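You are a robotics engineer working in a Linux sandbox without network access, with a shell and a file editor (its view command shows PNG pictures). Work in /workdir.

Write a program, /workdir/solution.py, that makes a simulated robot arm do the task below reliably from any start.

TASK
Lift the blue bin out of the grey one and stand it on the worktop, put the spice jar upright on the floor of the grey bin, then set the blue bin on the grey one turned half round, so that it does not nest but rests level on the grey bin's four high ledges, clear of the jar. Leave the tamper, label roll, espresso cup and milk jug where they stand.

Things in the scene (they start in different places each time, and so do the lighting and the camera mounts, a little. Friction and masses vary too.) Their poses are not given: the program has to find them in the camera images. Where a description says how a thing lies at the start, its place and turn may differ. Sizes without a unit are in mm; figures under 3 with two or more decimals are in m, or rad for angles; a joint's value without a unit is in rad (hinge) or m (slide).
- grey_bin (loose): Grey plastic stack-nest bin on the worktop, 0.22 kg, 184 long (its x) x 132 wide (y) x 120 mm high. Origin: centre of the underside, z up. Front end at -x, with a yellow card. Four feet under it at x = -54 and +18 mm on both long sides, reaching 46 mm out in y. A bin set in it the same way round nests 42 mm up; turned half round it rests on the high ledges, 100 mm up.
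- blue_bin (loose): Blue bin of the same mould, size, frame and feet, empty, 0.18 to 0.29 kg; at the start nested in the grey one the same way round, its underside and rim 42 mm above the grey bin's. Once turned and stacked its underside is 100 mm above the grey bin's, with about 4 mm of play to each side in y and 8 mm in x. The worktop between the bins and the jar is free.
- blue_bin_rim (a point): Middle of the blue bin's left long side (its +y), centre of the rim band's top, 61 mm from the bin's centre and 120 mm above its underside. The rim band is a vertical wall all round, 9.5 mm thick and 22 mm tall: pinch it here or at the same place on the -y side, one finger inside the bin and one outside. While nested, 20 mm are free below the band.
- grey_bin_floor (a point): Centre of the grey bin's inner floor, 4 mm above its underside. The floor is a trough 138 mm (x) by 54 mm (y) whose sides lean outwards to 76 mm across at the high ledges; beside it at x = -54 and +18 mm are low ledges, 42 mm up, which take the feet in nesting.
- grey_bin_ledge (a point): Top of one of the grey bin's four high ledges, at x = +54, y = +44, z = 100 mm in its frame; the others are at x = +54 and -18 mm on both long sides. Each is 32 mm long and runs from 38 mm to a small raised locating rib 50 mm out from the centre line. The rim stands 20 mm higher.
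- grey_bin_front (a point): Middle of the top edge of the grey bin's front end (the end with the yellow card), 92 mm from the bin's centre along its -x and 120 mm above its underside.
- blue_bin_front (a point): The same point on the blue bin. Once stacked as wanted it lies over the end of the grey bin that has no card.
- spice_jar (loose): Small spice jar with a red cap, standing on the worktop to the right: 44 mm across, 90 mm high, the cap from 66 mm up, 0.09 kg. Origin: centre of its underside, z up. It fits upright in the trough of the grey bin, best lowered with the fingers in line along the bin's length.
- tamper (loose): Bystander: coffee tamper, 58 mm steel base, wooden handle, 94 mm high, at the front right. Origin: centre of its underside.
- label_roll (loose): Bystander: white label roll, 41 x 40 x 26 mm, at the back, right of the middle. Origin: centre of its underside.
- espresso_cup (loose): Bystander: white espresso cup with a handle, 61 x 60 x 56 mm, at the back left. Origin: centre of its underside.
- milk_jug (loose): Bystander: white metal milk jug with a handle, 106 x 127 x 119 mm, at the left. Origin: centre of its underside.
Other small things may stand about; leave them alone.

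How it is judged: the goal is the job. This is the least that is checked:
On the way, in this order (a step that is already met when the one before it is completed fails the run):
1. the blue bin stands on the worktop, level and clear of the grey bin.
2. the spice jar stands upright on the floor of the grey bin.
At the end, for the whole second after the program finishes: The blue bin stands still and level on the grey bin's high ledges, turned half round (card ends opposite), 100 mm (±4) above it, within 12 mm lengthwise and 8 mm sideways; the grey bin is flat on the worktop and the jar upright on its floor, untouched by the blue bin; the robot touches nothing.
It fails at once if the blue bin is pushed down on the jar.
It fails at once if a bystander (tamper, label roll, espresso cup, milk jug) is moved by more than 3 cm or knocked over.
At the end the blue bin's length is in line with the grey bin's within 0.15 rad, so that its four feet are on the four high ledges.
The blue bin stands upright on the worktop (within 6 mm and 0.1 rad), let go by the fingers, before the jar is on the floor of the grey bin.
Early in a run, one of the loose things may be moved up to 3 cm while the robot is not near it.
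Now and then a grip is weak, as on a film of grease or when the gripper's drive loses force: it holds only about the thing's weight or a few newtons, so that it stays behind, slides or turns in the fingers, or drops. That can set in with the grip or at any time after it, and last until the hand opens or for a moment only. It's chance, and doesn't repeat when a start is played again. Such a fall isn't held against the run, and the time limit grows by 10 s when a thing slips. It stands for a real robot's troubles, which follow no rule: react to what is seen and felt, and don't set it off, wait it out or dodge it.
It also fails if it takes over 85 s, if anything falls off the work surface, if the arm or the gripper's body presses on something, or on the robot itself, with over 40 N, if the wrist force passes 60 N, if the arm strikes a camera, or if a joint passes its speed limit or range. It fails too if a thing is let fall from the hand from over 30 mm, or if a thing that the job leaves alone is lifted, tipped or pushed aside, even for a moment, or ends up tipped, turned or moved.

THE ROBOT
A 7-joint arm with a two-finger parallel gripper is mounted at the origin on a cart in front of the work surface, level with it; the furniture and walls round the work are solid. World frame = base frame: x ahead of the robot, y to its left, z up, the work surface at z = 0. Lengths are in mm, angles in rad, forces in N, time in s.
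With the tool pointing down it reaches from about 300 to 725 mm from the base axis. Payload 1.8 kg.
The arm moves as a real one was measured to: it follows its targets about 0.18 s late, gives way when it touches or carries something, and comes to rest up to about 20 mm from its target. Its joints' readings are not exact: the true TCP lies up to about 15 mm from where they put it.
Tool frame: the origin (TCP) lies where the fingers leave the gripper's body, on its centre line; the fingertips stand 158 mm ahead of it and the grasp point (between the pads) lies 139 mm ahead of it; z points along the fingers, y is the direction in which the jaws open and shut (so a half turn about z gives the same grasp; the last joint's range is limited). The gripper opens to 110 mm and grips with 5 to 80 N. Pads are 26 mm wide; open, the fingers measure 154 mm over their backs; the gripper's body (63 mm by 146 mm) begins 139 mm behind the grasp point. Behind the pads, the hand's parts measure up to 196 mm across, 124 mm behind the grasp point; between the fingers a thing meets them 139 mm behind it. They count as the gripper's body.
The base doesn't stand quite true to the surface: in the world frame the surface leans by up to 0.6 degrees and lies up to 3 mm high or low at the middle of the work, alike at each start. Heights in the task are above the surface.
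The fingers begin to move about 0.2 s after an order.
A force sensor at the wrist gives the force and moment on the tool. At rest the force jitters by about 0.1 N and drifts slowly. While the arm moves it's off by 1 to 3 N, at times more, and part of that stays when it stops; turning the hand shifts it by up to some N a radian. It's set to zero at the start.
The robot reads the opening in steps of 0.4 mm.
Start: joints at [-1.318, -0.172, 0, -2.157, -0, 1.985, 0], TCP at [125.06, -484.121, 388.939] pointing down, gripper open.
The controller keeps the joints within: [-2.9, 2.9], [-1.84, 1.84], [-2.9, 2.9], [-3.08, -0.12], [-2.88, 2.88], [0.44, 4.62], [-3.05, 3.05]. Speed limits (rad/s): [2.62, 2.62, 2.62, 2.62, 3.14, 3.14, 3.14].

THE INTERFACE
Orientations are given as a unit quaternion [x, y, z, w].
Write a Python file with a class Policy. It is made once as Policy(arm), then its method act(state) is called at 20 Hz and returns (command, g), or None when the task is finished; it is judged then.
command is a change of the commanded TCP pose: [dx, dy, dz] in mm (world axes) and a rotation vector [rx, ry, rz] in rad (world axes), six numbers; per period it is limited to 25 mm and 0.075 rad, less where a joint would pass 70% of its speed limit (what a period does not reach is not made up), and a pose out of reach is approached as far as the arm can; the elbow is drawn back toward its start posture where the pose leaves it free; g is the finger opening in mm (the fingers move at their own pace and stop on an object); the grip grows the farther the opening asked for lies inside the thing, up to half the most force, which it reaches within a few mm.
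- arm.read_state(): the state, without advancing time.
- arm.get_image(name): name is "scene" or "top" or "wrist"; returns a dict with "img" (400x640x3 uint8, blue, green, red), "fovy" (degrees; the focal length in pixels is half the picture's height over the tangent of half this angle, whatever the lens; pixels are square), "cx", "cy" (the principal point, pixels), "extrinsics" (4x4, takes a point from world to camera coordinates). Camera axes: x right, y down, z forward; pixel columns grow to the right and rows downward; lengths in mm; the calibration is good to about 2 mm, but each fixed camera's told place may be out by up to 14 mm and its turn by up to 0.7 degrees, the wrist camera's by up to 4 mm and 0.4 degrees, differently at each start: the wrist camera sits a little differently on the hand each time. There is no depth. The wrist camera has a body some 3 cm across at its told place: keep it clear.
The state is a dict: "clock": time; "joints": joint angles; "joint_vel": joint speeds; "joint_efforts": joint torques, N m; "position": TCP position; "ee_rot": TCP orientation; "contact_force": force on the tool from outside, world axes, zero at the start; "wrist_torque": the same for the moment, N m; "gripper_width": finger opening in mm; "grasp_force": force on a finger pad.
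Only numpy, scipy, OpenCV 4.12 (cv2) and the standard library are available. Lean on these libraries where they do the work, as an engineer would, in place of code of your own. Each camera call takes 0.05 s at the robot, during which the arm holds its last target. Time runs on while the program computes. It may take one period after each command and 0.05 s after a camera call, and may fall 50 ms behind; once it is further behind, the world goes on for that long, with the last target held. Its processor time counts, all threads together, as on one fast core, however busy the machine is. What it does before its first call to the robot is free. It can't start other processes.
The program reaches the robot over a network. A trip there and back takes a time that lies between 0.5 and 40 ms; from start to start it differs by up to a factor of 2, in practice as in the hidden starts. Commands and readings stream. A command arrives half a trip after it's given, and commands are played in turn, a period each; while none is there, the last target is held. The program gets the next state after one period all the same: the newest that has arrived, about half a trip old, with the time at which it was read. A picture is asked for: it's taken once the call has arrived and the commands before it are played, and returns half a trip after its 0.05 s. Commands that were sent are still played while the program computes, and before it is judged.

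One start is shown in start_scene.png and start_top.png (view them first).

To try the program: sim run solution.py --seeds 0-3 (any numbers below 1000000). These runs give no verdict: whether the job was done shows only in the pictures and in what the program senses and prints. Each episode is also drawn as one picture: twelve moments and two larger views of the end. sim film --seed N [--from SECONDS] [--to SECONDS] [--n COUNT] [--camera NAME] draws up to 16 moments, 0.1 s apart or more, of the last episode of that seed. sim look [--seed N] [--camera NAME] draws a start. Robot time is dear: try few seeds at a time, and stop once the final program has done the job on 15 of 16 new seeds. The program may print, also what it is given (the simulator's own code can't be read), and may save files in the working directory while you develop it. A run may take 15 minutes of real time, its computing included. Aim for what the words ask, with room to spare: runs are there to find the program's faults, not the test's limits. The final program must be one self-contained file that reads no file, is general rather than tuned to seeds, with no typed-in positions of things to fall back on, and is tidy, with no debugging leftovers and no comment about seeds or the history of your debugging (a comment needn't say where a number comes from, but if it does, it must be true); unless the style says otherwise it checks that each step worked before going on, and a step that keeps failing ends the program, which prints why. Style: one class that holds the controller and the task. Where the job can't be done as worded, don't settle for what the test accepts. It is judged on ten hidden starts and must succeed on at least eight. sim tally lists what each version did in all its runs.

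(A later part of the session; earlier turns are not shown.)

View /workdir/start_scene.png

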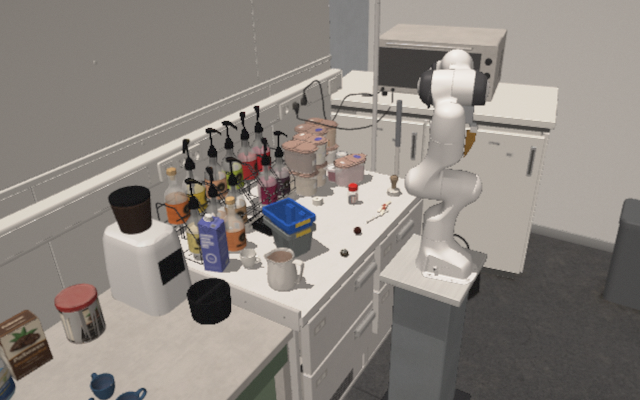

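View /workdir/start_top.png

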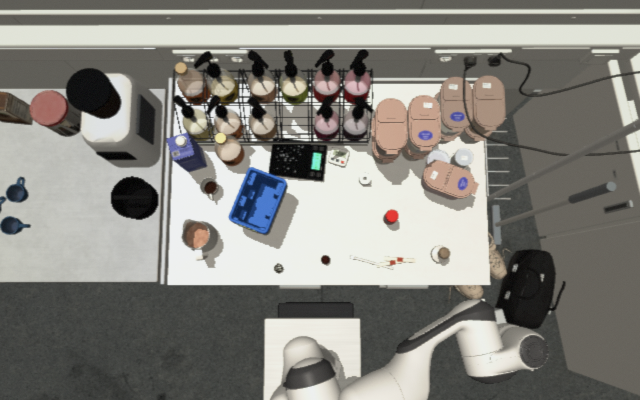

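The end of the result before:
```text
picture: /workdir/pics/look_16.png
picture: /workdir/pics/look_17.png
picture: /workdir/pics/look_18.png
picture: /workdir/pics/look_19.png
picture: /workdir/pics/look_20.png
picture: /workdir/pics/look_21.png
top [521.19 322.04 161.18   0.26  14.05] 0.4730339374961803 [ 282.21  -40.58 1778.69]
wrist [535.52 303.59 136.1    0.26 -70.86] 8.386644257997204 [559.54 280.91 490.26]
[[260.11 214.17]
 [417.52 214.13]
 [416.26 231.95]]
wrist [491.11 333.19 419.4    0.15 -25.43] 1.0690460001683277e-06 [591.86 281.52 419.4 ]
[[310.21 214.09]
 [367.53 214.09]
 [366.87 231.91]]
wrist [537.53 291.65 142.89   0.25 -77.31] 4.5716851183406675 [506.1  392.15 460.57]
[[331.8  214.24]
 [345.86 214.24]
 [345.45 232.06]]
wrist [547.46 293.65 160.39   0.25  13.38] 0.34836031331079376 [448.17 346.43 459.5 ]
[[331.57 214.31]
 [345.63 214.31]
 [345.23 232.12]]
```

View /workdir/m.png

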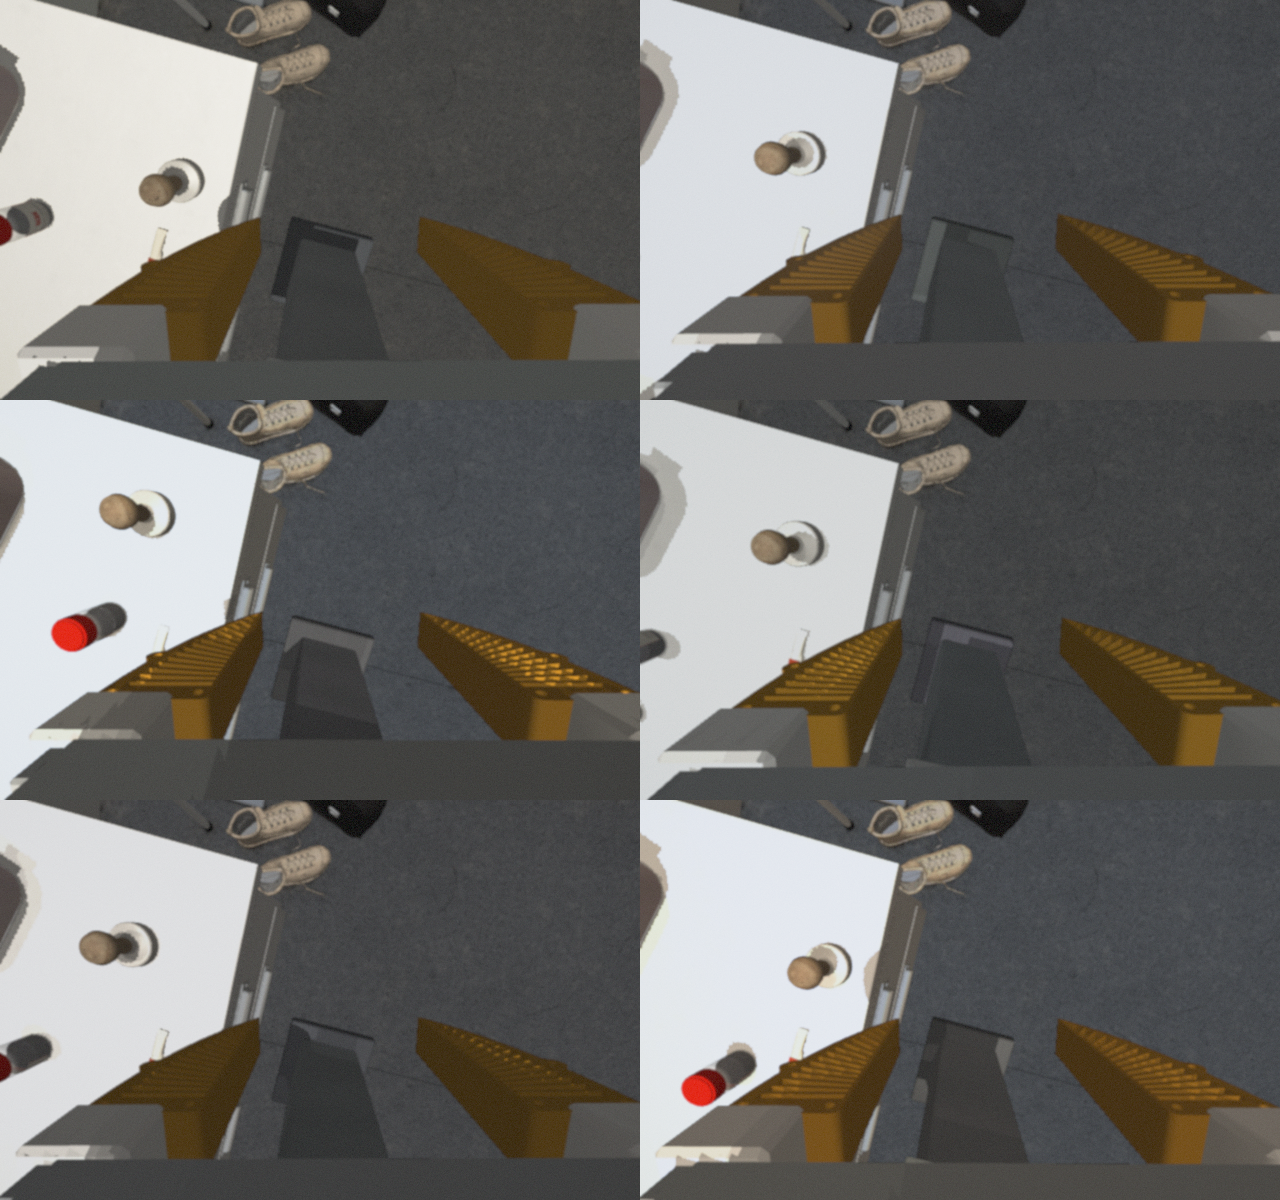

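```bash
cd /workdir; cat > dev/fit1.py <<'E'
import pickle,cv2,numpy as np,time
from scipy.spatial.transform import Rotation as R
from scipy.optimize import least_squares
np.set_printoptions(suppress=True,precision=2,linewidth=150)
log,ims=pickle.load(open('dev/probe.pkl','rb'))
def sd(p,r):
    q=np.abs(p)-[92-r,66-r]; return np.linalg.norm(np.maximum(q,0),axis=1)+np.minimum(q.max(1),0)-r
for n,im,st in ims[4:]:
    if n!='wrist':continue
    I=im['img'].astype(np.float32); b=cv2.GaussianBlur(I[...,0]-I[...,2],(0,0),.7)
    g=np.minimum(I[...,0]-I[...,2],2.2*(I[...,1]-I[...,2]))
    hsv=cv2.cvtColor(im['img'],cv2.COLOR_BGR2HSV); fing=cv2.dilate(cv2.inRange(hsv,(10,150,25),(28,255,255)),np.ones((11,11)))
    m=(cv2.resize(cv2.GaussianBlur(g,(0,0),.7),None,fx=4,fy=4,interpolation=cv2.INTER_CUBIC)>30).astype(np.uint8)
    cs,_=cv2.findContours(m,0,1)
    c=max(cs,key=cv2.contourArea)[:,0]
    c=(c+.5)/4-.5; c=c[(fing[c[:,1].astype(int),c[:,0].astype(int)]==0)&(c[:,1]<290)]
    f=200/np.tan(np.radians(im['fovy']/2)); C=np.linalg.inv(im['extrinsics'])
    d=np.c_[(c-[im['cx'],im['cy']])/f,np.ones(len(c))]@C[:3,:3].T
    def res(x):
        Rm=R.from_euler('ZYX',[x[3],x[5],x[6]]).as_matrix()
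        o=(C[:3,3]-x[:3])@Rm; dd=d@Rm
        P=o+dd*(-o[2]/dd[:,2])[:,None]
        return sd(P[:,:2],x[4])
    o=least_squares(res,[545,300,162,.25,14,0,0],loss='cauchy',f_scale=1)
    print(n,o.x[:5],np.degrees(o.x[5:]),np.median(abs(o.fun)),C[:3,3])
# straightness of the worktop's front edge in the first wrist picture
for k in (2,):
    I=cv2.cvtColor(ims[k][1]['img'],cv2.COLOR_BGR2GRAY).astype(float)
    pts=[]
    for x in range(10,245,8):
        y0=int(0+ x*0.255); col=I[max(y0-6,0):y0+8,x]; gr=np.abs(np.diff(col)); gr=np.maximum(gr-8,0); pts.append((x,max(y0-6,0)+(gr*np.arange(len(gr))).sum()/gr.sum()))
    pts=np.array(pts)[3:]; print(pts[:,1]-np.polyval(np.polyfit(*pts.T,1),pts[:,0]))
cv2.imwrite('m.png',cv2.resize(ims[2][1]['img'][190:300,220:460],None,fx=6,fy=6,interpolation=cv2.INTER_NEAREST))
E
python3 dev/fit1.py
```

View /workdir/m.png

```text
wrist [541.09 299.27 157.12   0.25  12.64] [-1.08  0.03] 8.24680210362964 [559.54 280.91 490.26]
wrist [528.61 305.38 143.42   0.25  -6.66] [-3.06 -4.44] 7.026043800666426 [591.86 281.52 419.4 ]
wrist [539.77 294.36 160.59   0.26  17.39] [-4.07 -0.73] 8.762048798549195 [506.1  392.15 460.57]
wrist [547.2  301.15 212.83   0.24  11.74] [-0.33 22.74] 0.1632073802545655 [448.17 346.43 459.5 ]
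[ 0.44  0.28  0.15  0.08  0.03 -0.15 -0.21 -0.22 -0.17 -0.12 -0.16 -0.1  -0.22 -0.09 -0.09  0.09 -0.13 -0.    0.05  0.04 -0.03  0.1   0.1  -0.05
 -0.    0.17  0.2 ]
/workdir/dev/fit1.py:31: RuntimeWarning: invalid value encountered in scalar divide
  y0=int(0+ x*0.255); col=I[max(y0-6,0):y0+8,x]; gr=np.abs(np.diff(col)); gr=np.maximum(gr-8,0); pts.append((x,max(y0-6,0)+(gr*np.arange(len(gr))).sum()/gr.sum()))
```

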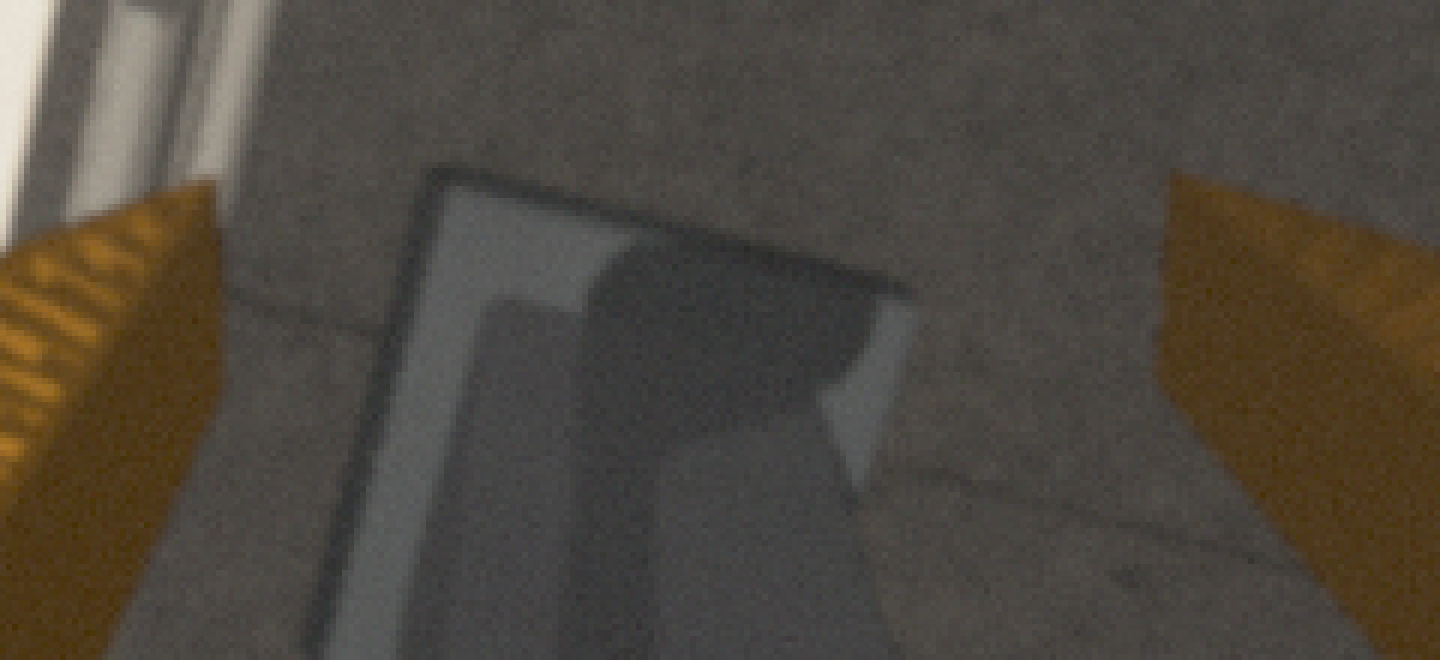

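```bash
cd /workdir; cat > solution.py <<'E'
from collections import deque
from types import SimpleNamespace

import cv2
import numpy as np
from scipy.optimize import least_squares
from scipy.spatial.transform import Rotation

PERIOD = 0.05
LAG = 5
TIP = np.array([0.0, 0.0, 158.0])
PAD_HALF_WIDTH = 13.0
DOWN = np.diag([1.0, -1.0, -1.0])
UP = np.array([0.0, 0.0, 1.0])
RIM_HALF = np.array([92.0, 66.0])
RIM_RADIUS = 14.0
BIN_HEIGHT = 120.0


def rigid(rot=np.eye(3), pos=(0, 0, 0)):
    pose = np.eye(4)
    pose[:3, :3], pose[:3, 3] = rot, pos
    return pose


def turn(rotvec):
    return cv2.Rodrigues(np.array(rotvec, float))[0]


def rotvec(rot):
    return Rotation.from_matrix(rot).as_rotvec()


def level(pos, yaw):
    return rigid(turn(UP * yaw), pos)


def apply(pose, points):
    return np.asarray(points, float) @ pose[:3, :3].T + pose[:3, 3]


def yaw_of(pose):
    return np.arctan2(pose[1, 0], pose[0, 0])


def wrap(angle, period=2 * np.pi):
    return (angle + period / 2) % period - period / 2


def outline(inset, z):
    hx, hy = RIM_HALF - RIM_RADIUS
    centres, normals = [], []
    for sx in (-1, 1):
        for t in np.linspace(-1, 1, 27):
            centres.append((t * hx, sx * hy)); normals.append((0, sx))
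        for t in np.linspace(-1, 1, 19):
            centres.append((sx * hx, t * hy)); normals.append((sx, 0))
    centres, normals = np.array(centres), np.array(normals, float)
    pts = centres + normals * (RIM_RADIUS - inset)
    return np.c_[pts, np.full(len(pts), z)], np.c_[normals, np.zeros(len(pts))]


class Policy:
    def __init__(self, arm):
        self.arm = arm
        self.opening = 110.0
        self.bias = np.zeros(6)
        self.mount = np.zeros(3)
        self.point = TIP
        self.script = self.run()

    def act(self, state):
        self.state = state
        try:
            return next(self.script), self.opening
        except StopIteration:
            return None
        except RuntimeError as why:
            print("stopped:", why)
            return None

    def hand(self, state=None):
        state = state or self.state
        return rigid(Rotation.from_quat(state["ee_rot"]).as_matrix(), state["position"])

    def step(self, target, trim=(1, 1, 1)):
        self.trail.append(target)
        now, old = self.hand(), self.trail[0]
        self.error = np.r_[apply(old, self.point) - apply(now, self.point), rotvec(old[:3, :3] @ now[:3, :3].T)]
        sweep = np.linalg.norm(apply(target, self.point) - apply(old, self.point))
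        spin = np.linalg.norm(rotvec(target[:3, :3] @ old[:3, :3].T))
        if sweep < 25 and spin < 0.05:
            self.bias += 0.1 * self.error * np.r_[trim, 1, 1, 1]
            self.bias = np.clip(self.bias, -np.repeat([25, 0.06], 3), np.repeat([25, 0.06], 3))
        rot = turn(self.bias[3:]) @ target[:3, :3]
        sent = rigid(rot, apply(target, self.point) + self.bias[:3] - rot @ self.point)
        shift, spin = sent[:3, 3] - self.sent[:3, 3], rotvec(rot @ self.sent[:3, :3].T)
        shift *= min(1, 24.5 / (np.linalg.norm(shift) + 1e-9))
        spin *= min(1, 0.074 / (np.linalg.norm(spin) + 1e-9))
        self.sent = rigid(turn(spin) @ self.sent[:3, :3], self.sent[:3, 3] + shift)
        self.target = target
        yield np.r_[shift, spin]

    def wait(self, seconds, trim=(1, 1, 1)):
        for _ in range(round(seconds / PERIOD)):
            yield from self.step(self.target, trim)

    def settle(self, tolerance=1.0, seconds=1.2):
        yield from self.wait(LAG * PERIOD)
        for _ in range(round(seconds / PERIOD)):
            yield from self.step(self.target)
            if np.linalg.norm(self.error[:3]) < tolerance and np.abs(self.state["joint_vel"]).max() < 0.03:
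                return

    def unpack(self, pose):
        pos = apply(pose, self.point)
        axis = np.cross(UP, -pose[:3, 2])
        tilt = axis / np.sinc(np.arcsin(np.linalg.norm(axis)) / np.pi)
        bearing = np.arctan2(pose[1, 3], pose[0, 3])
        return np.r_[pos, tilt[:2], bearing + wrap(yaw_of(turn(-tilt) @ pose[:3, :3]) - bearing)]

    def pack(self, v):
        rot = turn([v[3], v[4], 0]) @ turn(UP * v[5]) @ DOWN
        return rigid(rot, v[:3] - rot @ self.point)

    def move(self, *poses, speed=330.0):
        knots = np.array([self.unpack(p) for p in (self.target, *poses)])
        legs = np.diff(knots, axis=0)
        ticks = np.maximum(np.linalg.norm(legs[:, :3], axis=1) / speed, np.linalg.norm(legs[:, 3:], axis=1) / 1.35) / PERIOD
        times = np.r_[0, np.cumsum(ticks + 1e-6)]
        window = np.hanning(12)[1:-1]
        samples = np.arange(-len(window) + 2, np.ceil(times[-1]) + len(window))
        path = np.array([np.convolve(np.interp(samples, times, k), window / window.sum(), "valid") for k in knots.T]).T
        for v in path:
            yield from self.step(self.pack(v))

    def pose(self, pos, yaw):
        return self.pack(np.r_[pos, 0, 0, yaw])

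    def raised(self, pose, dz):
        return rigid(pos=UP * dz) @ pose

    def touch_down(self, depth, speed=22.0):
        forces = deque(maxlen=12)
        for _ in range(int(depth / speed / PERIOD)):
            yield from self.step(self.raised(self.target, -speed * PERIOD), (1, 1, 0))
            forces.append(self.state["contact_force"][2])
            if len(forces) > 4 and min(forces[-1], forces[-2]) - np.median(list(forces)[:4]) > 2.5:
                self.target = self.raised(self.target, self.error[2] * -1 + speed * PERIOD * (LAG - 1))
                return True
        return False

    def look(self, name):
        shot = self.arm.get_image(name)
        pose = np.linalg.inv(shot["extrinsics"])
        hand = self.hand(self.arm.read_state())
        if name == "wrist":
            pose[:3, 3] += pose[:3, :3] @ self.mount
        return SimpleNamespace(name=name, img=shot["img"], hsv=cv2.cvtColor(shot["img"], cv2.COLOR_BGR2HSV), pose=pose, hand=hand,
                               focal=200 / np.tan(np.radians(shot["fovy"]) / 2), centre=np.array([shot["cx"], shot["cy"]]))

    def project(self, view, points):
        p = (points - view.pose[:3, 3]) @ view.pose[:3, :3]
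        return p[..., :2] / p[..., 2:] * view.focal + view.centre

    def on_plane(self, view, pixels, z):
        rays = np.c_[(np.reshape(pixels, (-1, 2)) - view.centre) / view.focal, np.ones(np.size(pixels) // 2)] @ view.pose[:3, :3].T
        return view.pose[:3, 3] + rays * (z - view.pose[2, 3]) / rays[:, 2:]

    def blobs(self, mask):
        return sorted(cv2.findContours(mask, cv2.RETR_EXTERNAL, cv2.CHAIN_APPROX_NONE)[0], key=cv2.contourArea, reverse=True)

    def calibrate(self, view):
        mask = cv2.inRange(view.hsv, (10, 130, 25), (28, 255, 255))
        seen, want = [], []
        for side in (-1, 1):
            corner = apply(view.hand, TIP + [PAD_HALF_WIDTH, side * self.state["gripper_width"] / 2, 0])
            u, v = np.round(self.project(view, corner)).astype(int)
            patch = mask[v - 15:v + 45, u - 15:u + 16]
            top = np.argmax(patch.sum(1) > 255)
            edge = u + side * (15.5 - np.mean(patch[top + 10:top + 20].sum(1)) / 255)
            seen.append((edge, v - 15 + top - 1))
            want.append(corner)
        seen, want = np.array(seen), np.array(want)
        fit = least_squares(lambda d: (self.project(view, want - view.pose[:3, :3] @ d) - seen).ravel(), np.zeros(3))
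        print('mount', fit.x, fit.fun)
        self.mount = fit.x

    def rough_blue(self, view, z):
        blob = self.blobs(cv2.inRange(view.hsv, (102, 125, 30), (114, 255, 255)))[0]
        centre, size, angle = cv2.minAreaRect(self.on_plane(view, blob, z + BIN_HEIGHT)[:, :2].astype(np.float32))
        print('rough', centre, size)
        return level((*centre, z), wrap(np.radians(angle) + (np.pi / 2 if size[1] > size[0] else 0), np.pi))

    def fit_blue(self, view, pose):
        img = cv2.GaussianBlur(view.img.astype(np.float32), (0, 0), 0.7)
        chan = np.minimum(img[..., 0] - img[..., 2], 2.2 * (img[..., 1] - img[..., 2]))
        hidden = cv2.dilate(cv2.inRange(view.hsv, (10, 150, 25), (28, 255, 255)), np.ones((9, 9)))
        hidden[290:] = 255
        pts, nor = outline(0, BIN_HEIGHT)
        about = rigid(pos=UP * BIN_HEIGHT)
        for reach in (14, 6, 3):
            p = pts.copy()
            p[np.einsum("ij,ij->i", apply(np.linalg.inv(pose), view.pose[:3, 3]) - p, nor) > 0, 2] -= 22
            uv = self.project(view, apply(pose, p))
            t = self.project(view, apply(pose, p + np.cross(UP, nor))) - uv
            n = np.c_[-t[:, 1], t[:, 0]] / np.linalg.norm(t, axis=1)[:, None]
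            offs = np.arange(-reach, reach + 0.1, 0.25)
            grid = (uv[:, None] + n[:, None] * offs[:, None]).astype(np.float32)
            prof = cv2.remap(chan, grid, None, cv2.INTER_CUBIC)
            drop = prof[:, :-8] - prof[:, 8:]
            k = drop.argmax(1)
            at = uv + n * offs[4:-4][k, None]
            ok = (drop.max(1) > 12) & (cv2.remap(hidden, at[None].astype(np.float32), None, cv2.INTER_NEAREST, borderValue=255)[0] == 0)
            def moved(x):
                return pose @ about @ rigid(turn(x[3:] / 100), x[:3]) @ np.linalg.inv(about)
            def res(x):
                return np.r_[np.einsum("ij,ij->i", self.project(view, apply(moved(x), p[ok])) - at[ok], n[ok]), x[3:5] * 0.1]
            fit = least_squares(res, np.zeros(6), loss="cauchy", f_scale=reach / 6, max_nfev=12)
            pose = moved(fit.x)
        print('fit', np.round(pose[:3, 3], 1), np.round(rotvec(pose[:3, :3]), 3), ok.sum(), np.median(abs(fit.fun)).round(2))
        return pose

    def find_cap(self, view, z, near=None):
        mask = cv2.inRange(view.hsv, (0, 140, 70), (5, 255, 255)) | cv2.inRange(view.hsv, (175, 140, 70), (180, 255, 255))
        best = None
        for blob in self.blobs(mask)[:8]:
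            pts = self.on_plane(view, blob, z)[:, :2].astype(np.float32)
            c, r = cv2.minEnclosingCircle(pts)
            if 17 < r < 33 and cv2.contourArea(pts) > 0.6 * np.pi * r * r:
                print('cap', c, r)
                if best is None: best = np.array(c)
        return best

    def over(self, pos, yaw, height):
        rot = turn(UP * yaw) @ DOWN
        return rigid(rot, pos + UP * height - rot @ self.eye)

    def pinch(self, blue, yaw):
        side = -np.sign(blue[1, 1])
        grip = self.pose(apply(blue, [0, side * 61.25, 105]), yaw)
        self.opening = 36
        yield from self.move(self.raised(grip, 28))
        yield from self.settle(1.5)
        blue = self.fit_blue(self.look("wrist"), blue)
        grip = self.pose(apply(blue, [0, side * 61.25, 105]), yaw + wrap(yaw_of(blue) - yaw, np.pi))
        yield from self.move(grip, speed=80)
        yield from self.settle()
        blue = self.fit_blue(self.look("wrist"), blue)
        self.opening = 0
        yield from self.wait(0.7, (0, 0, 0))
        view = self.look("wrist")
        return np.linalg.inv(view.hand) @ self.fit_blue(view, blue)

    def in_hand(self, held):
        view = self.look("wrist")
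        held = np.linalg.inv(view.hand) @ self.fit_blue(view, view.hand @ held)
        print('held', held[:3, 3].round(1), rotvec(DOWN @ held[:3, :3]).round(3), self.state['gripper_width'], self.state['grasp_force'])
        self.point = held[:3, 3]
        return held

    def release(self, opening, rise):
        self.opening = opening
        yield from self.wait(0.55, (0, 0, 0))
        self.point = TIP
        yield from self.move(self.raised(self.target, rise), speed=200)

    def run(self):
        self.target = self.sent = self.hand()
        self.trail = deque([self.target], maxlen=LAG + 1)
        view = self.look("wrist")
        self.calibrate(view)
        self.eye = apply(np.linalg.inv(view.hand), view.pose[:3, 3])
        top = self.look("top")
        blue = self.rough_blue(top, 42)
        jar = self.find_cap(top, 90)
        yaw = yaw_of(blue)
        yield from self.move(self.pose([430, -200, 270], -0.4), self.over(apply(blue, [10, 0, 120]), yaw, 320))
        yield from self.settle(3)
        view = self.look("wrist")
        self.look("top")
        seen = self.fit_blue(view, self.rough_blue(view, 42))
        jar = jar + seen[:2, 3] - blue[:2, 3]
        blue = seen
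        yaw = yaw_of(blue)
        grey = level(blue[:3, 3] - UP * 42, yaw)
        held = yield from self.pinch(blue, yaw)
        self.point = held[:3, 3]
        yield from self.move(self.raised(self.target, 100), speed=120)
        yield from self.settle(3)
        held = self.in_hand(held)
        park = level([470, grey[1, 3] - 215, grey[2, 3]], -2.8)
        inv = np.linalg.inv
        yield from self.move(self.raised(park, 140) @ inv(held), self.raised(park, 15) @ inv(held))
        yield from self.settle(3)
        held = self.in_hand(held)
        yield from self.move(self.raised(park, 10) @ inv(held))
        print('touch', (yield from self.touch_down(25)), (self.hand() @ held)[:3, 3])
        yield from self.release(34, 60)
        self.opening = 110
        yield from self.move(self.over(np.r_[jar, 90], -0.5, 300))
        yield from self.settle(3)
        jar = self.find_cap(self.look("wrist"), 90 + grey[2, 3])
        self.opening = 70
        yield from self.move(self.pose(np.r_[jar, 110], -0.5))
        yield from self.settle(2)
        self.find_cap(self.look("wrist"), 90 + grey[2, 3])
        yield from self.move(self.pose(np.r_[jar, 48 + grey[2, 3]], -0.5), speed=120)
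        yield from self.settle(2)
        self.opening = 30
        yield from self.wait(0.7, (0, 0, 0))
        self.look("wrist")
        yield from self.move(self.raised(self.target, 150), self.over(apply(grey, [0, 0, 120]), yaw + np.pi / 2, 300))
        yield from self.settle(2)
        self.look("wrist")
        yield from self.move(self.pose(apply(grey, [0, 0, 48 + 135]), yaw + np.pi / 2))
        yield from self.settle(1)
        self.look("wrist")
        yield from self.move(self.pose(apply(grey, [0, 0, 48 + 14]), yaw + np.pi / 2), speed=120)
        print('touch', (yield from self.touch_down(25)), apply(self.hand(), TIP))
        yield from self.release(62, 110)
        self.opening = 110
        yield from self.move(self.over(apply(grey, [10, 0, 120]), yaw, 280))
        yield from self.settle(2)
        self.look("wrist")
        yield from self.move(self.over(apply(park, [-10, 0, 120]), -2.8 + np.pi, 320))
        yield from self.settle(3)
        blue = self.fit_blue(self.look("wrist"), park)
        held = yield from self.pinch(blue, -2.8 + np.pi)
        self.point = held[:3, 3]
        goal = grey @ level(UP * 100, np.pi)
        yield from self.move(self.raised(self.target, 140), goal @ rigid(pos=[0, 90, 40]) @ inv(held))
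        yield from self.settle(2)
        held = self.in_hand(held)
        yield from self.move(self.raised(goal, 32) @ inv(held))
        yield from self.settle(1)
        held = self.in_hand(held)
        yield from self.move(self.raised(goal, 10) @ inv(held), speed=60)
        yield from self.settle(1)
        held = self.in_hand(held)
        print('touch', (yield from self.touch_down(18)), (self.hand() @ held)[:3, 3])
        yield from self.release(34, 40)
        self.opening = 110
        yield from self.move(self.over(apply(grey, [10, -80, 220]), yaw, 300))
        yield from self.settle(3)
        self.fit_blue(self.look("wrist"), goal)
        self.look("scene"); self.look("top")
E
cat > dev/wrap.py <<'E'


import pickle as _pk, os as _os
_Base = Policy
class Policy(_Base):
    def __init__(self, arm):
        self._log=[]; self._views=[]
        np.set_printoptions(suppress=True,precision=2,linewidth=170)
        super().__init__(arm)
    def look(self,name):
        v=super().look(name); v.t=self.state['clock']; v.opening=self.state['gripper_width']; self._views.append(v); return v
    def act(self,state):
        try: out=super().act(state)
        except Exception:
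            import traceback; traceback.print_exc(file=__import__('sys').stdout); out=None
        self._log.append((state,self.target,self.sent,self.opening))
        if out is None:
            n=len([f for f in _os.listdir('/workdir/dev/logs')])
            for v in self._views: v.hsv=None
            _pk.dump((self._log,self._views),open(f'/workdir/dev/logs/{n:03d}.pkl','wb')); print('log',n,'t',round(state['clock'],1))
        return out
E
mkdir -p dev/logs; cat > dev/go.sh <<'E'
#!/bin/bash
cd /workdir; cat solution.py dev/wrap.py $2 > dev/dbg.py; sim run dev/dbg.py --seeds $1
E
cat > dev/sheet.py <<'E'
import pickle,sys,cv2,numpy as np
log,views=pickle.load(open(f'/workdir/dev/logs/{int(sys.argv[1]):03d}.pkl','rb'))
idx=eval(sys.argv[2]) if len(sys.argv)>2 else range(len(views))
ims=[]
for i in idx:
    v=views[i]; im=v.img.copy(); cv2.putText(im,f'{i} t={v.t:.1f}',(5,390),0,.7,(0,255,255),2); ims.append(im)
while len(ims)%3: ims.append(ims[0]*0)
cv2.imwrite('/workdir/m.png',np.vstack([np.hstack(ims[i:i+3]) for i in range(0,len(ims),3)]))
E
chmod +x dev/go.sh; dev/go.sh 2
```

```text
seed 2: ran (60.86 s, 0.06 s of it while the program computed)
  peaks (forces smoothed over 0.04 s; joint_speed as a share of its limit): {'wrist_N': 5.46, 'joint_speed': 0.59}
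  printed:
    mount [-0.79 -4.77  0.13] [ 0.    0.02 -0.   -0.02]
    rough (522.114501953125, 223.14340209960938) (132.43589782714844, 181.67066955566406)
    cap (538.4534912109375, -281.72821044921875) 20.465957641601562
    rough (520.7567138671875, 209.49075317382812) (130.90457153320312, 182.0479278564453)
    fit [523.2 209.9  37.2] [ 0.01 -0.03 -0.28] 91 0.24
    fit [518.7 200.1  43.3] [-0.11 -0.02 -0.28] 60 0.18
    fit [518.2 199.2  44.3] [-0.13 -0.02 -0.28] 60 0.19
    fit [518.6 201.   42.4] [-0.1  -0.02 -0.28] 49 0.03
    fit [524.4 206.8 136.3] [-0.04 -0.03 -0.28] 50 0.15
    held [  6.6 -57.9 274.3] [-0.04 -0.04 -0.01] 7.182000000000001 40.121906250715256
    fit [471.3  -3.9  10. ] [ 0.    0.01 -2.8 ] 50 0.13
    held [  5.5 -56.8 273.7] [-0.04 -0.03 -0.01] 7.182000000000001 40.11698395013809
    touch True [468.92  -2.84  -3.21]
    cap (543.5128173828125, -290.31842041015625) 20.623077392578125
    cap (543.1971435546875, -288.9270935058594) 20.947694778442383
    touch True [523.08 209.58  46.43]
    fit [471.6  -7.   -7. ] [ 0.03  0.01 -2.8 ] 86 0.21
    fit [468.8   0.9  -9.7] [ 0.02  0.08 -2.8 ] 61 0.08
    fit [470.8  -5.7  -7.6] [ 0.01  0.05 -2.75] 56 0.2
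    fit [476.3  -8.8  -6.8] [ 0.01  0.03 -2.79] 50 0.2
    fit [495.6 109.  140.2] [0.03 0.22 2.82] 51 0.18
    held [  6.3 -38.8 253.4] [-0.01  0.21  3.12] 23.814 42.24258854614163
    fit [525.1 217.  122.2] [-0.01 -0.09  2.85] 52 0.06
    held [  6.9 -45.8 258.7] [-0.01  0.11  3.12] 23.814 42.25525515204936
    fit [526.9 208.4 106.2] [-0.01  0.03  2.86] 52 0.18
    held [  7.4 -43.5 257.5] [-0.02  0.14  3.12] 23.814 42.25297185603267
    touch False [521.16 206.94  97.36]
    fit [526.3 202.6  94.7] [-0.06  0.05  2.88] 69 0.13
    log 0 t 59.3
seed 2 drawn, picture: /workdir/pics/film_2_2.png
1 run
```

```bash
cd /workdir; python3 dev/sheet.py 0 "[2,4,5,6,7,8,9,10,11,12,13,14]"; cp m.png m2.png; python3 dev/sheet.py 0 "range(15,24)"
```

View /workdir/m2.png

View /workdir/m.png

View /workdir/pics/film_2_2.png

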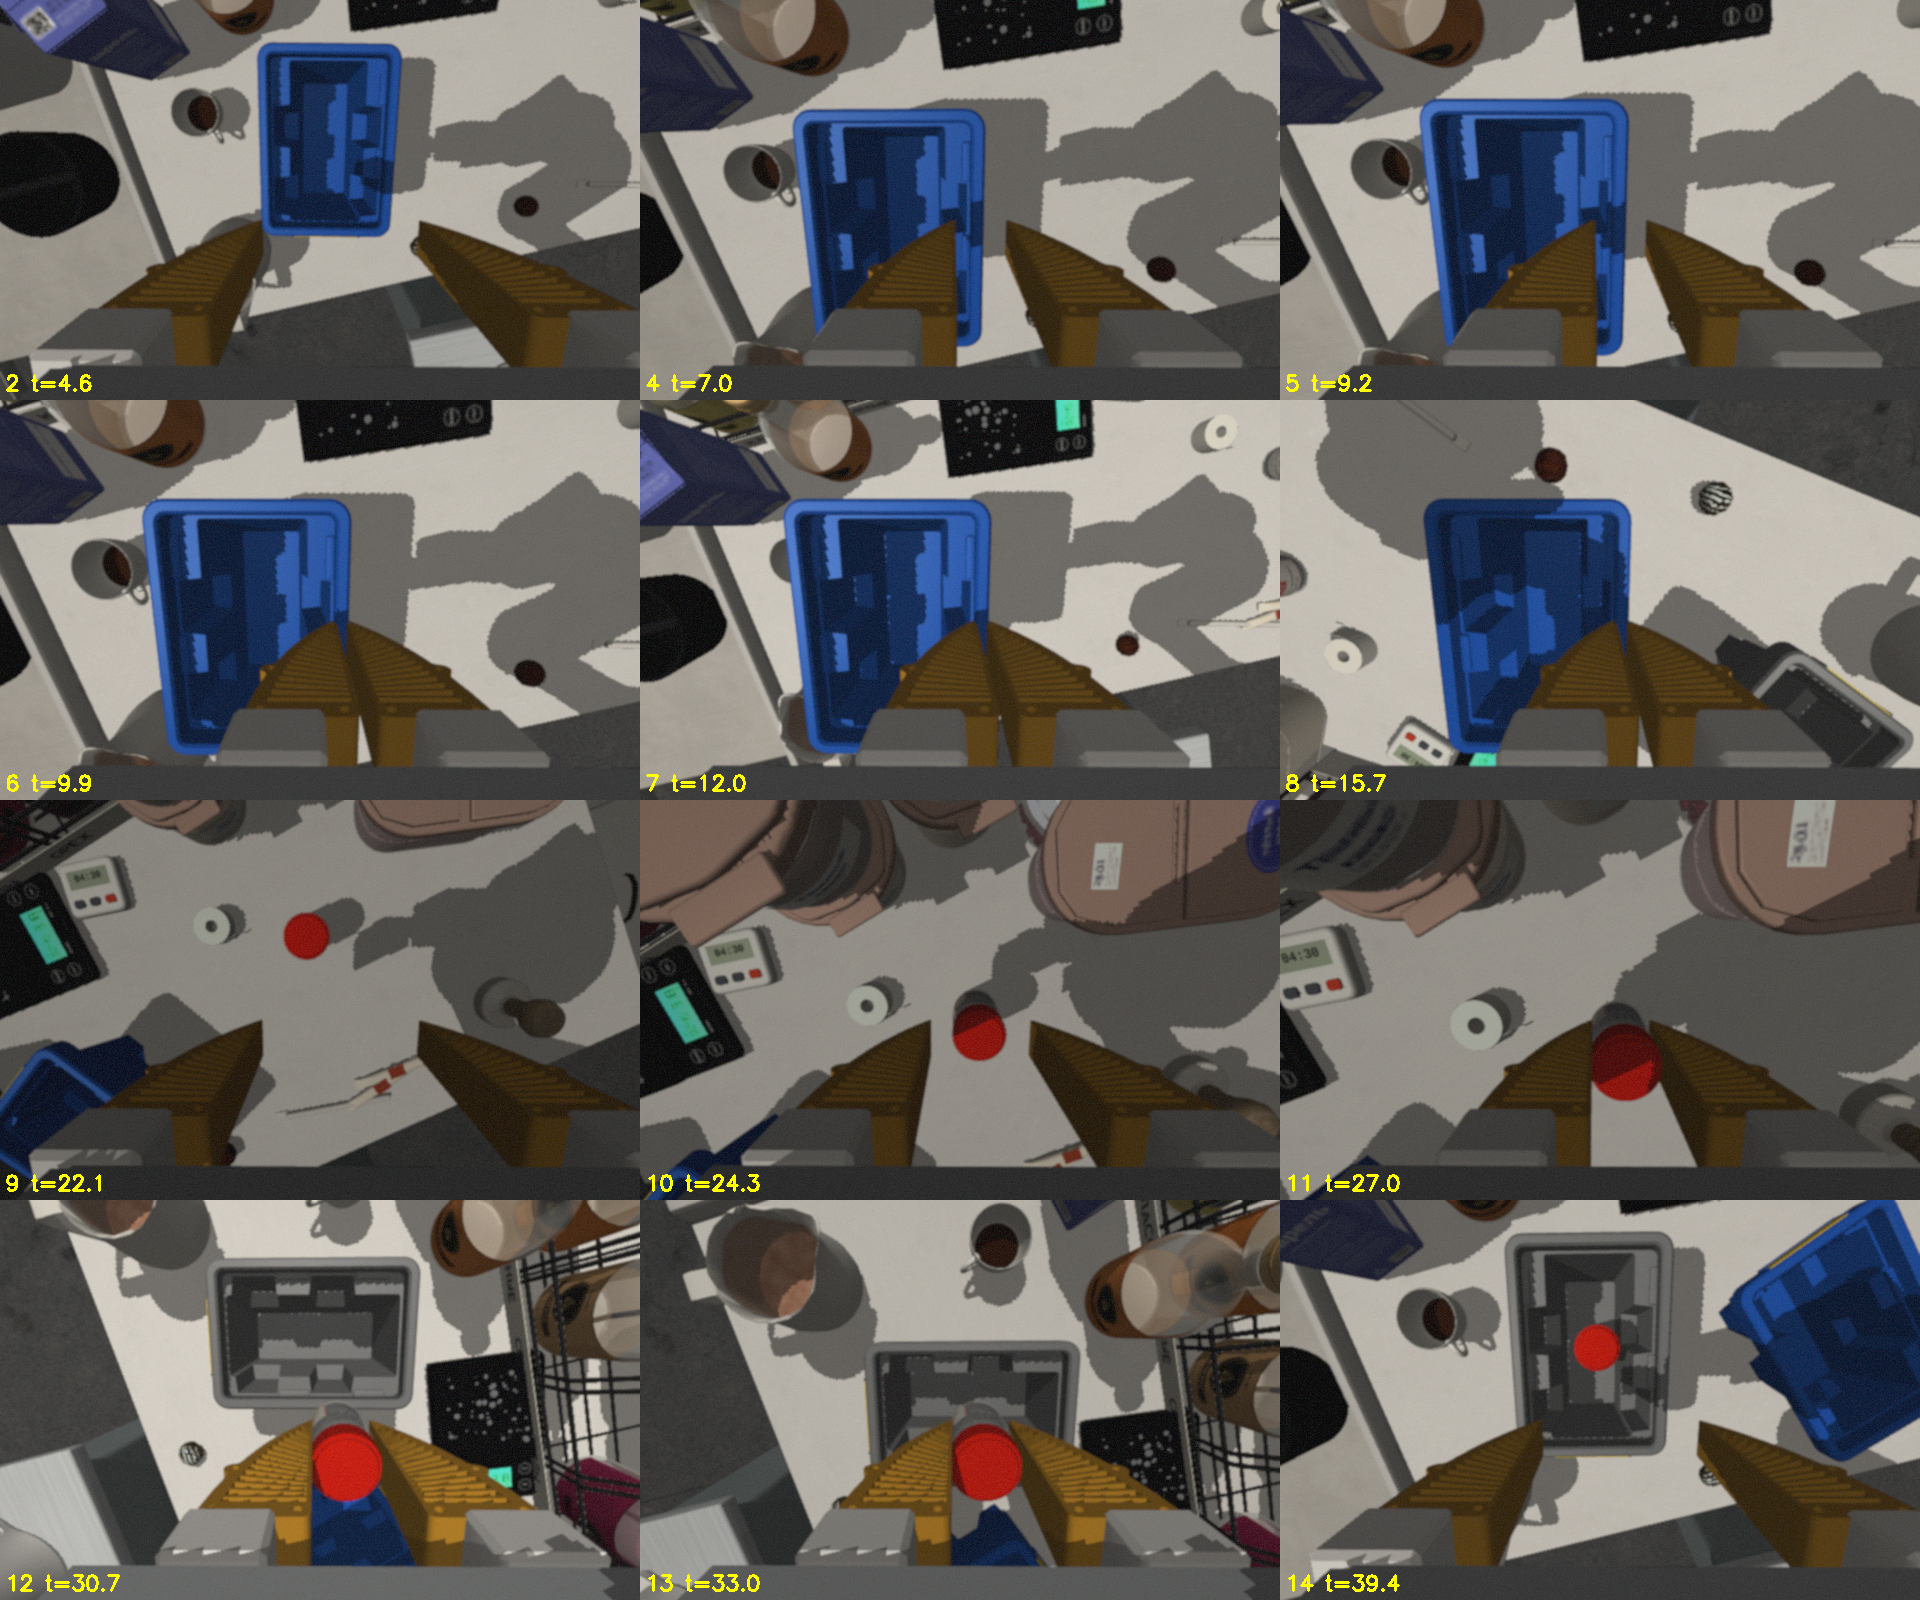

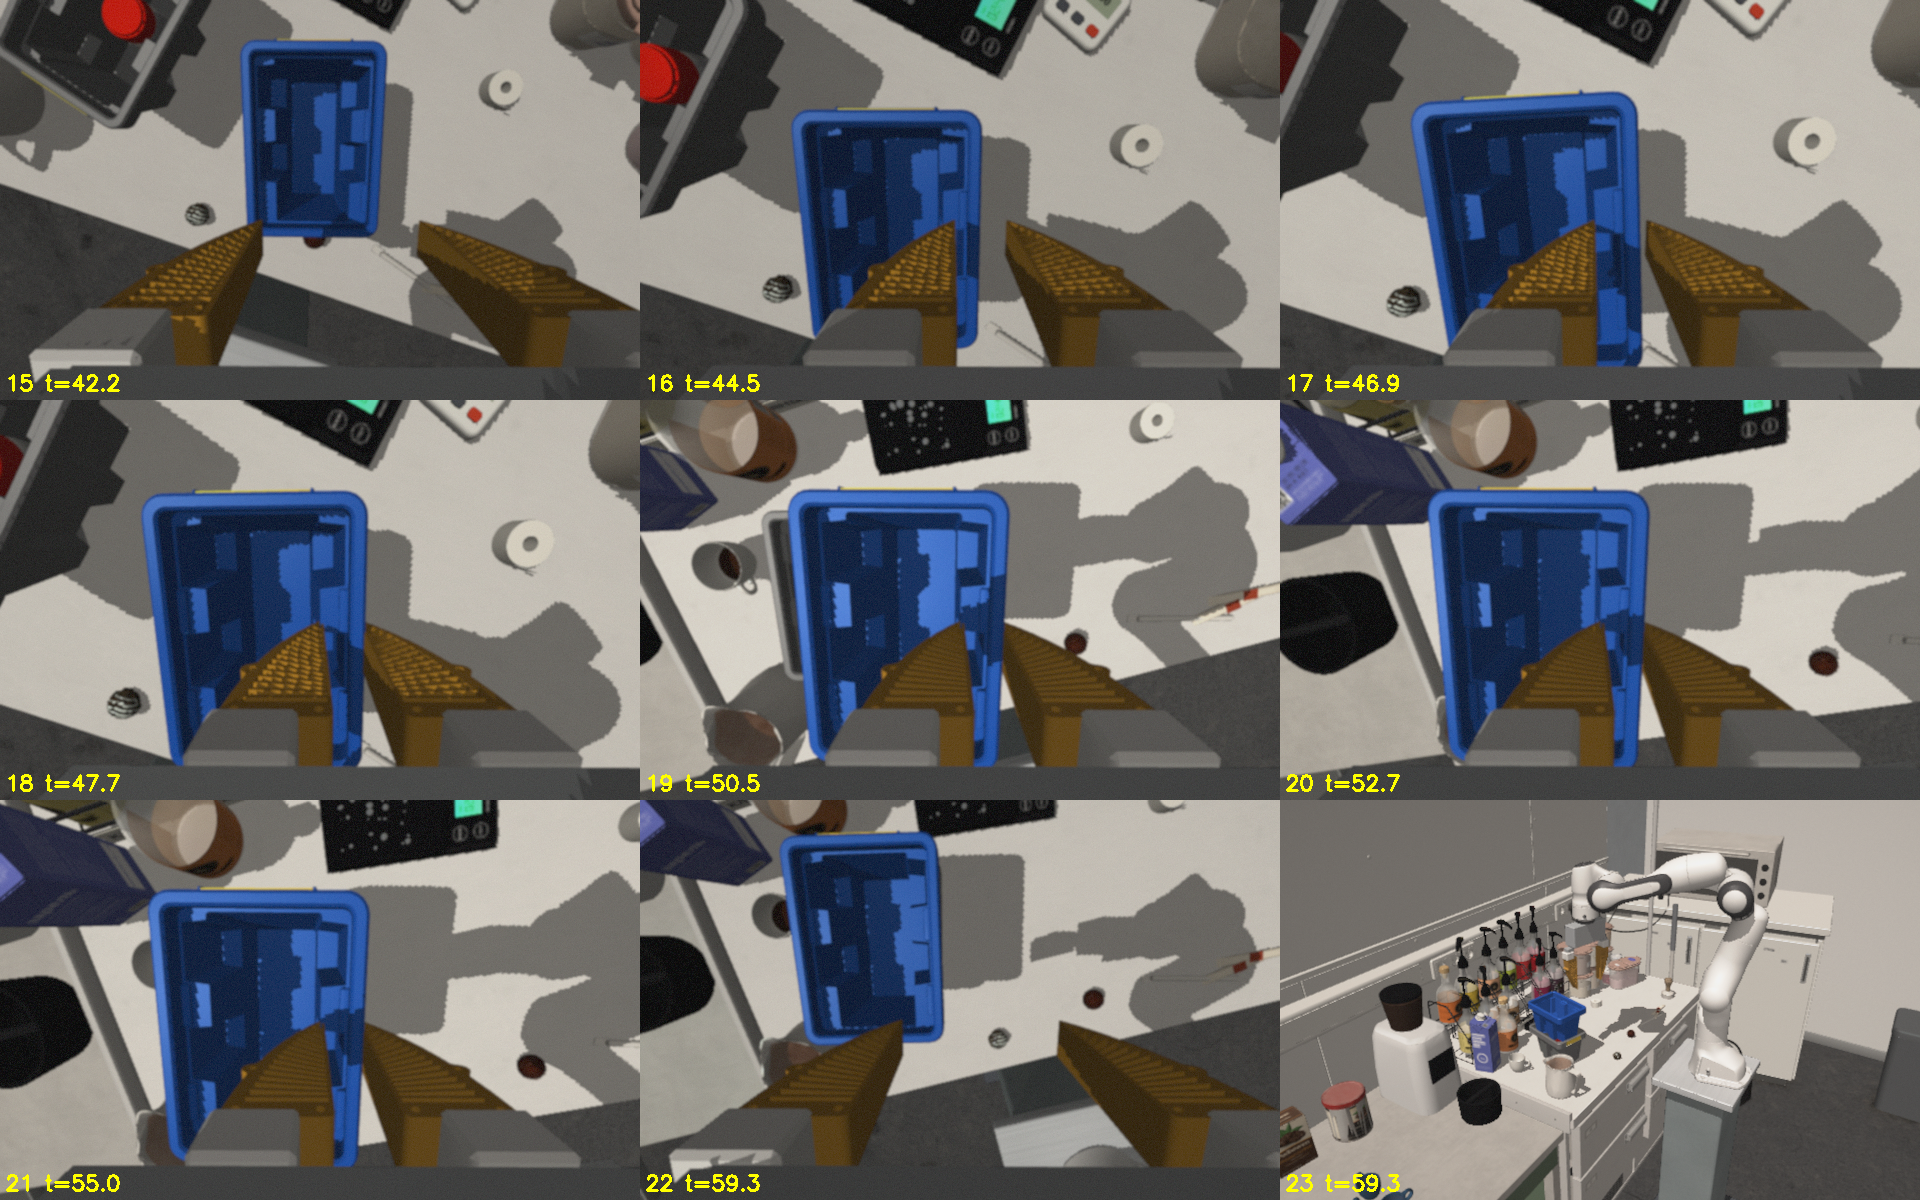

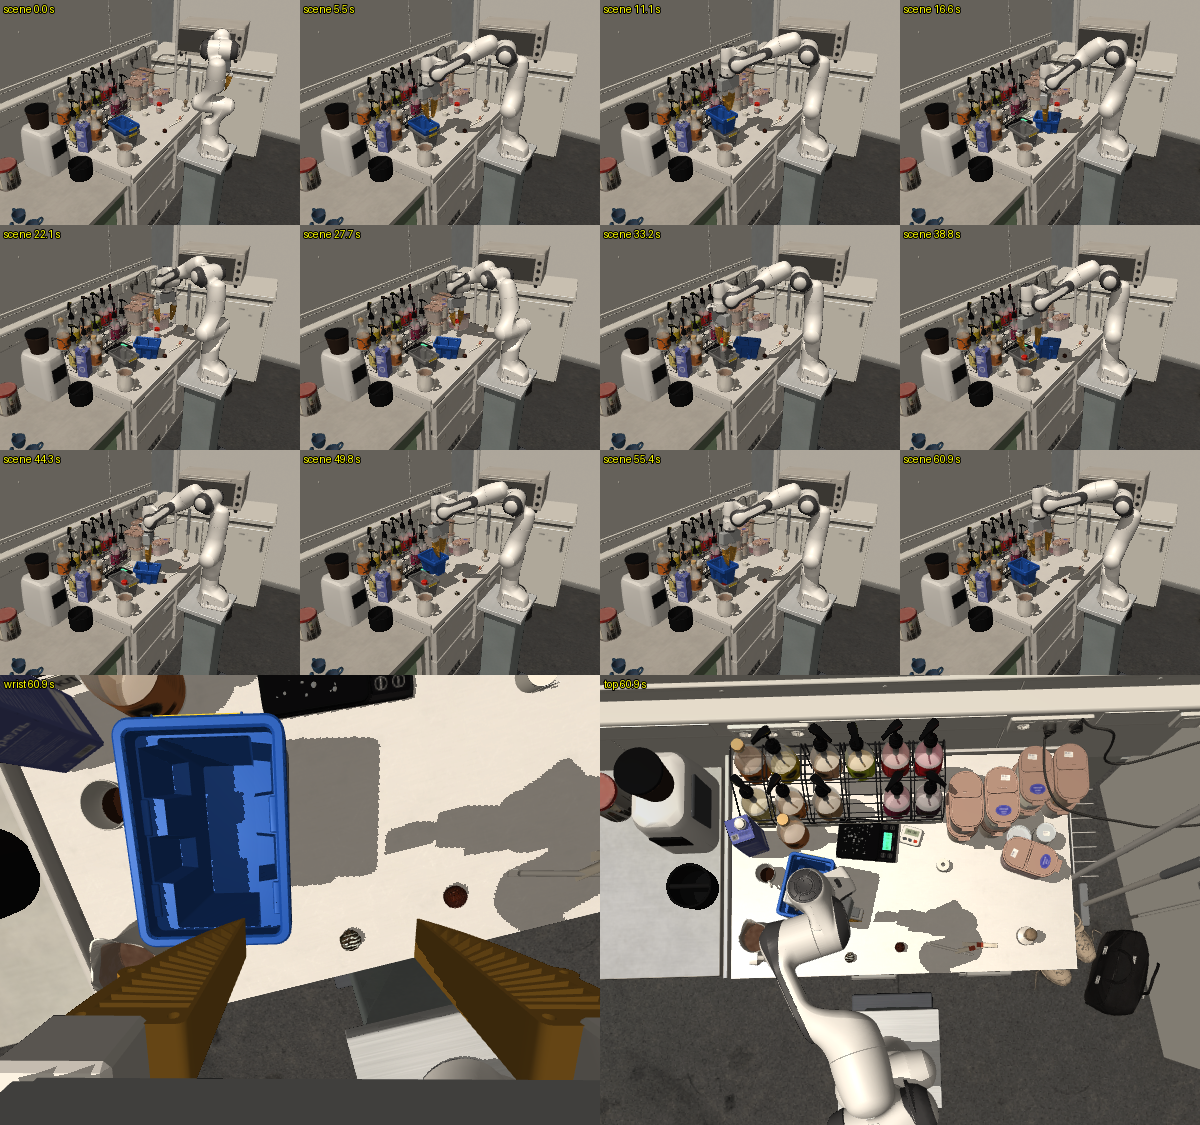

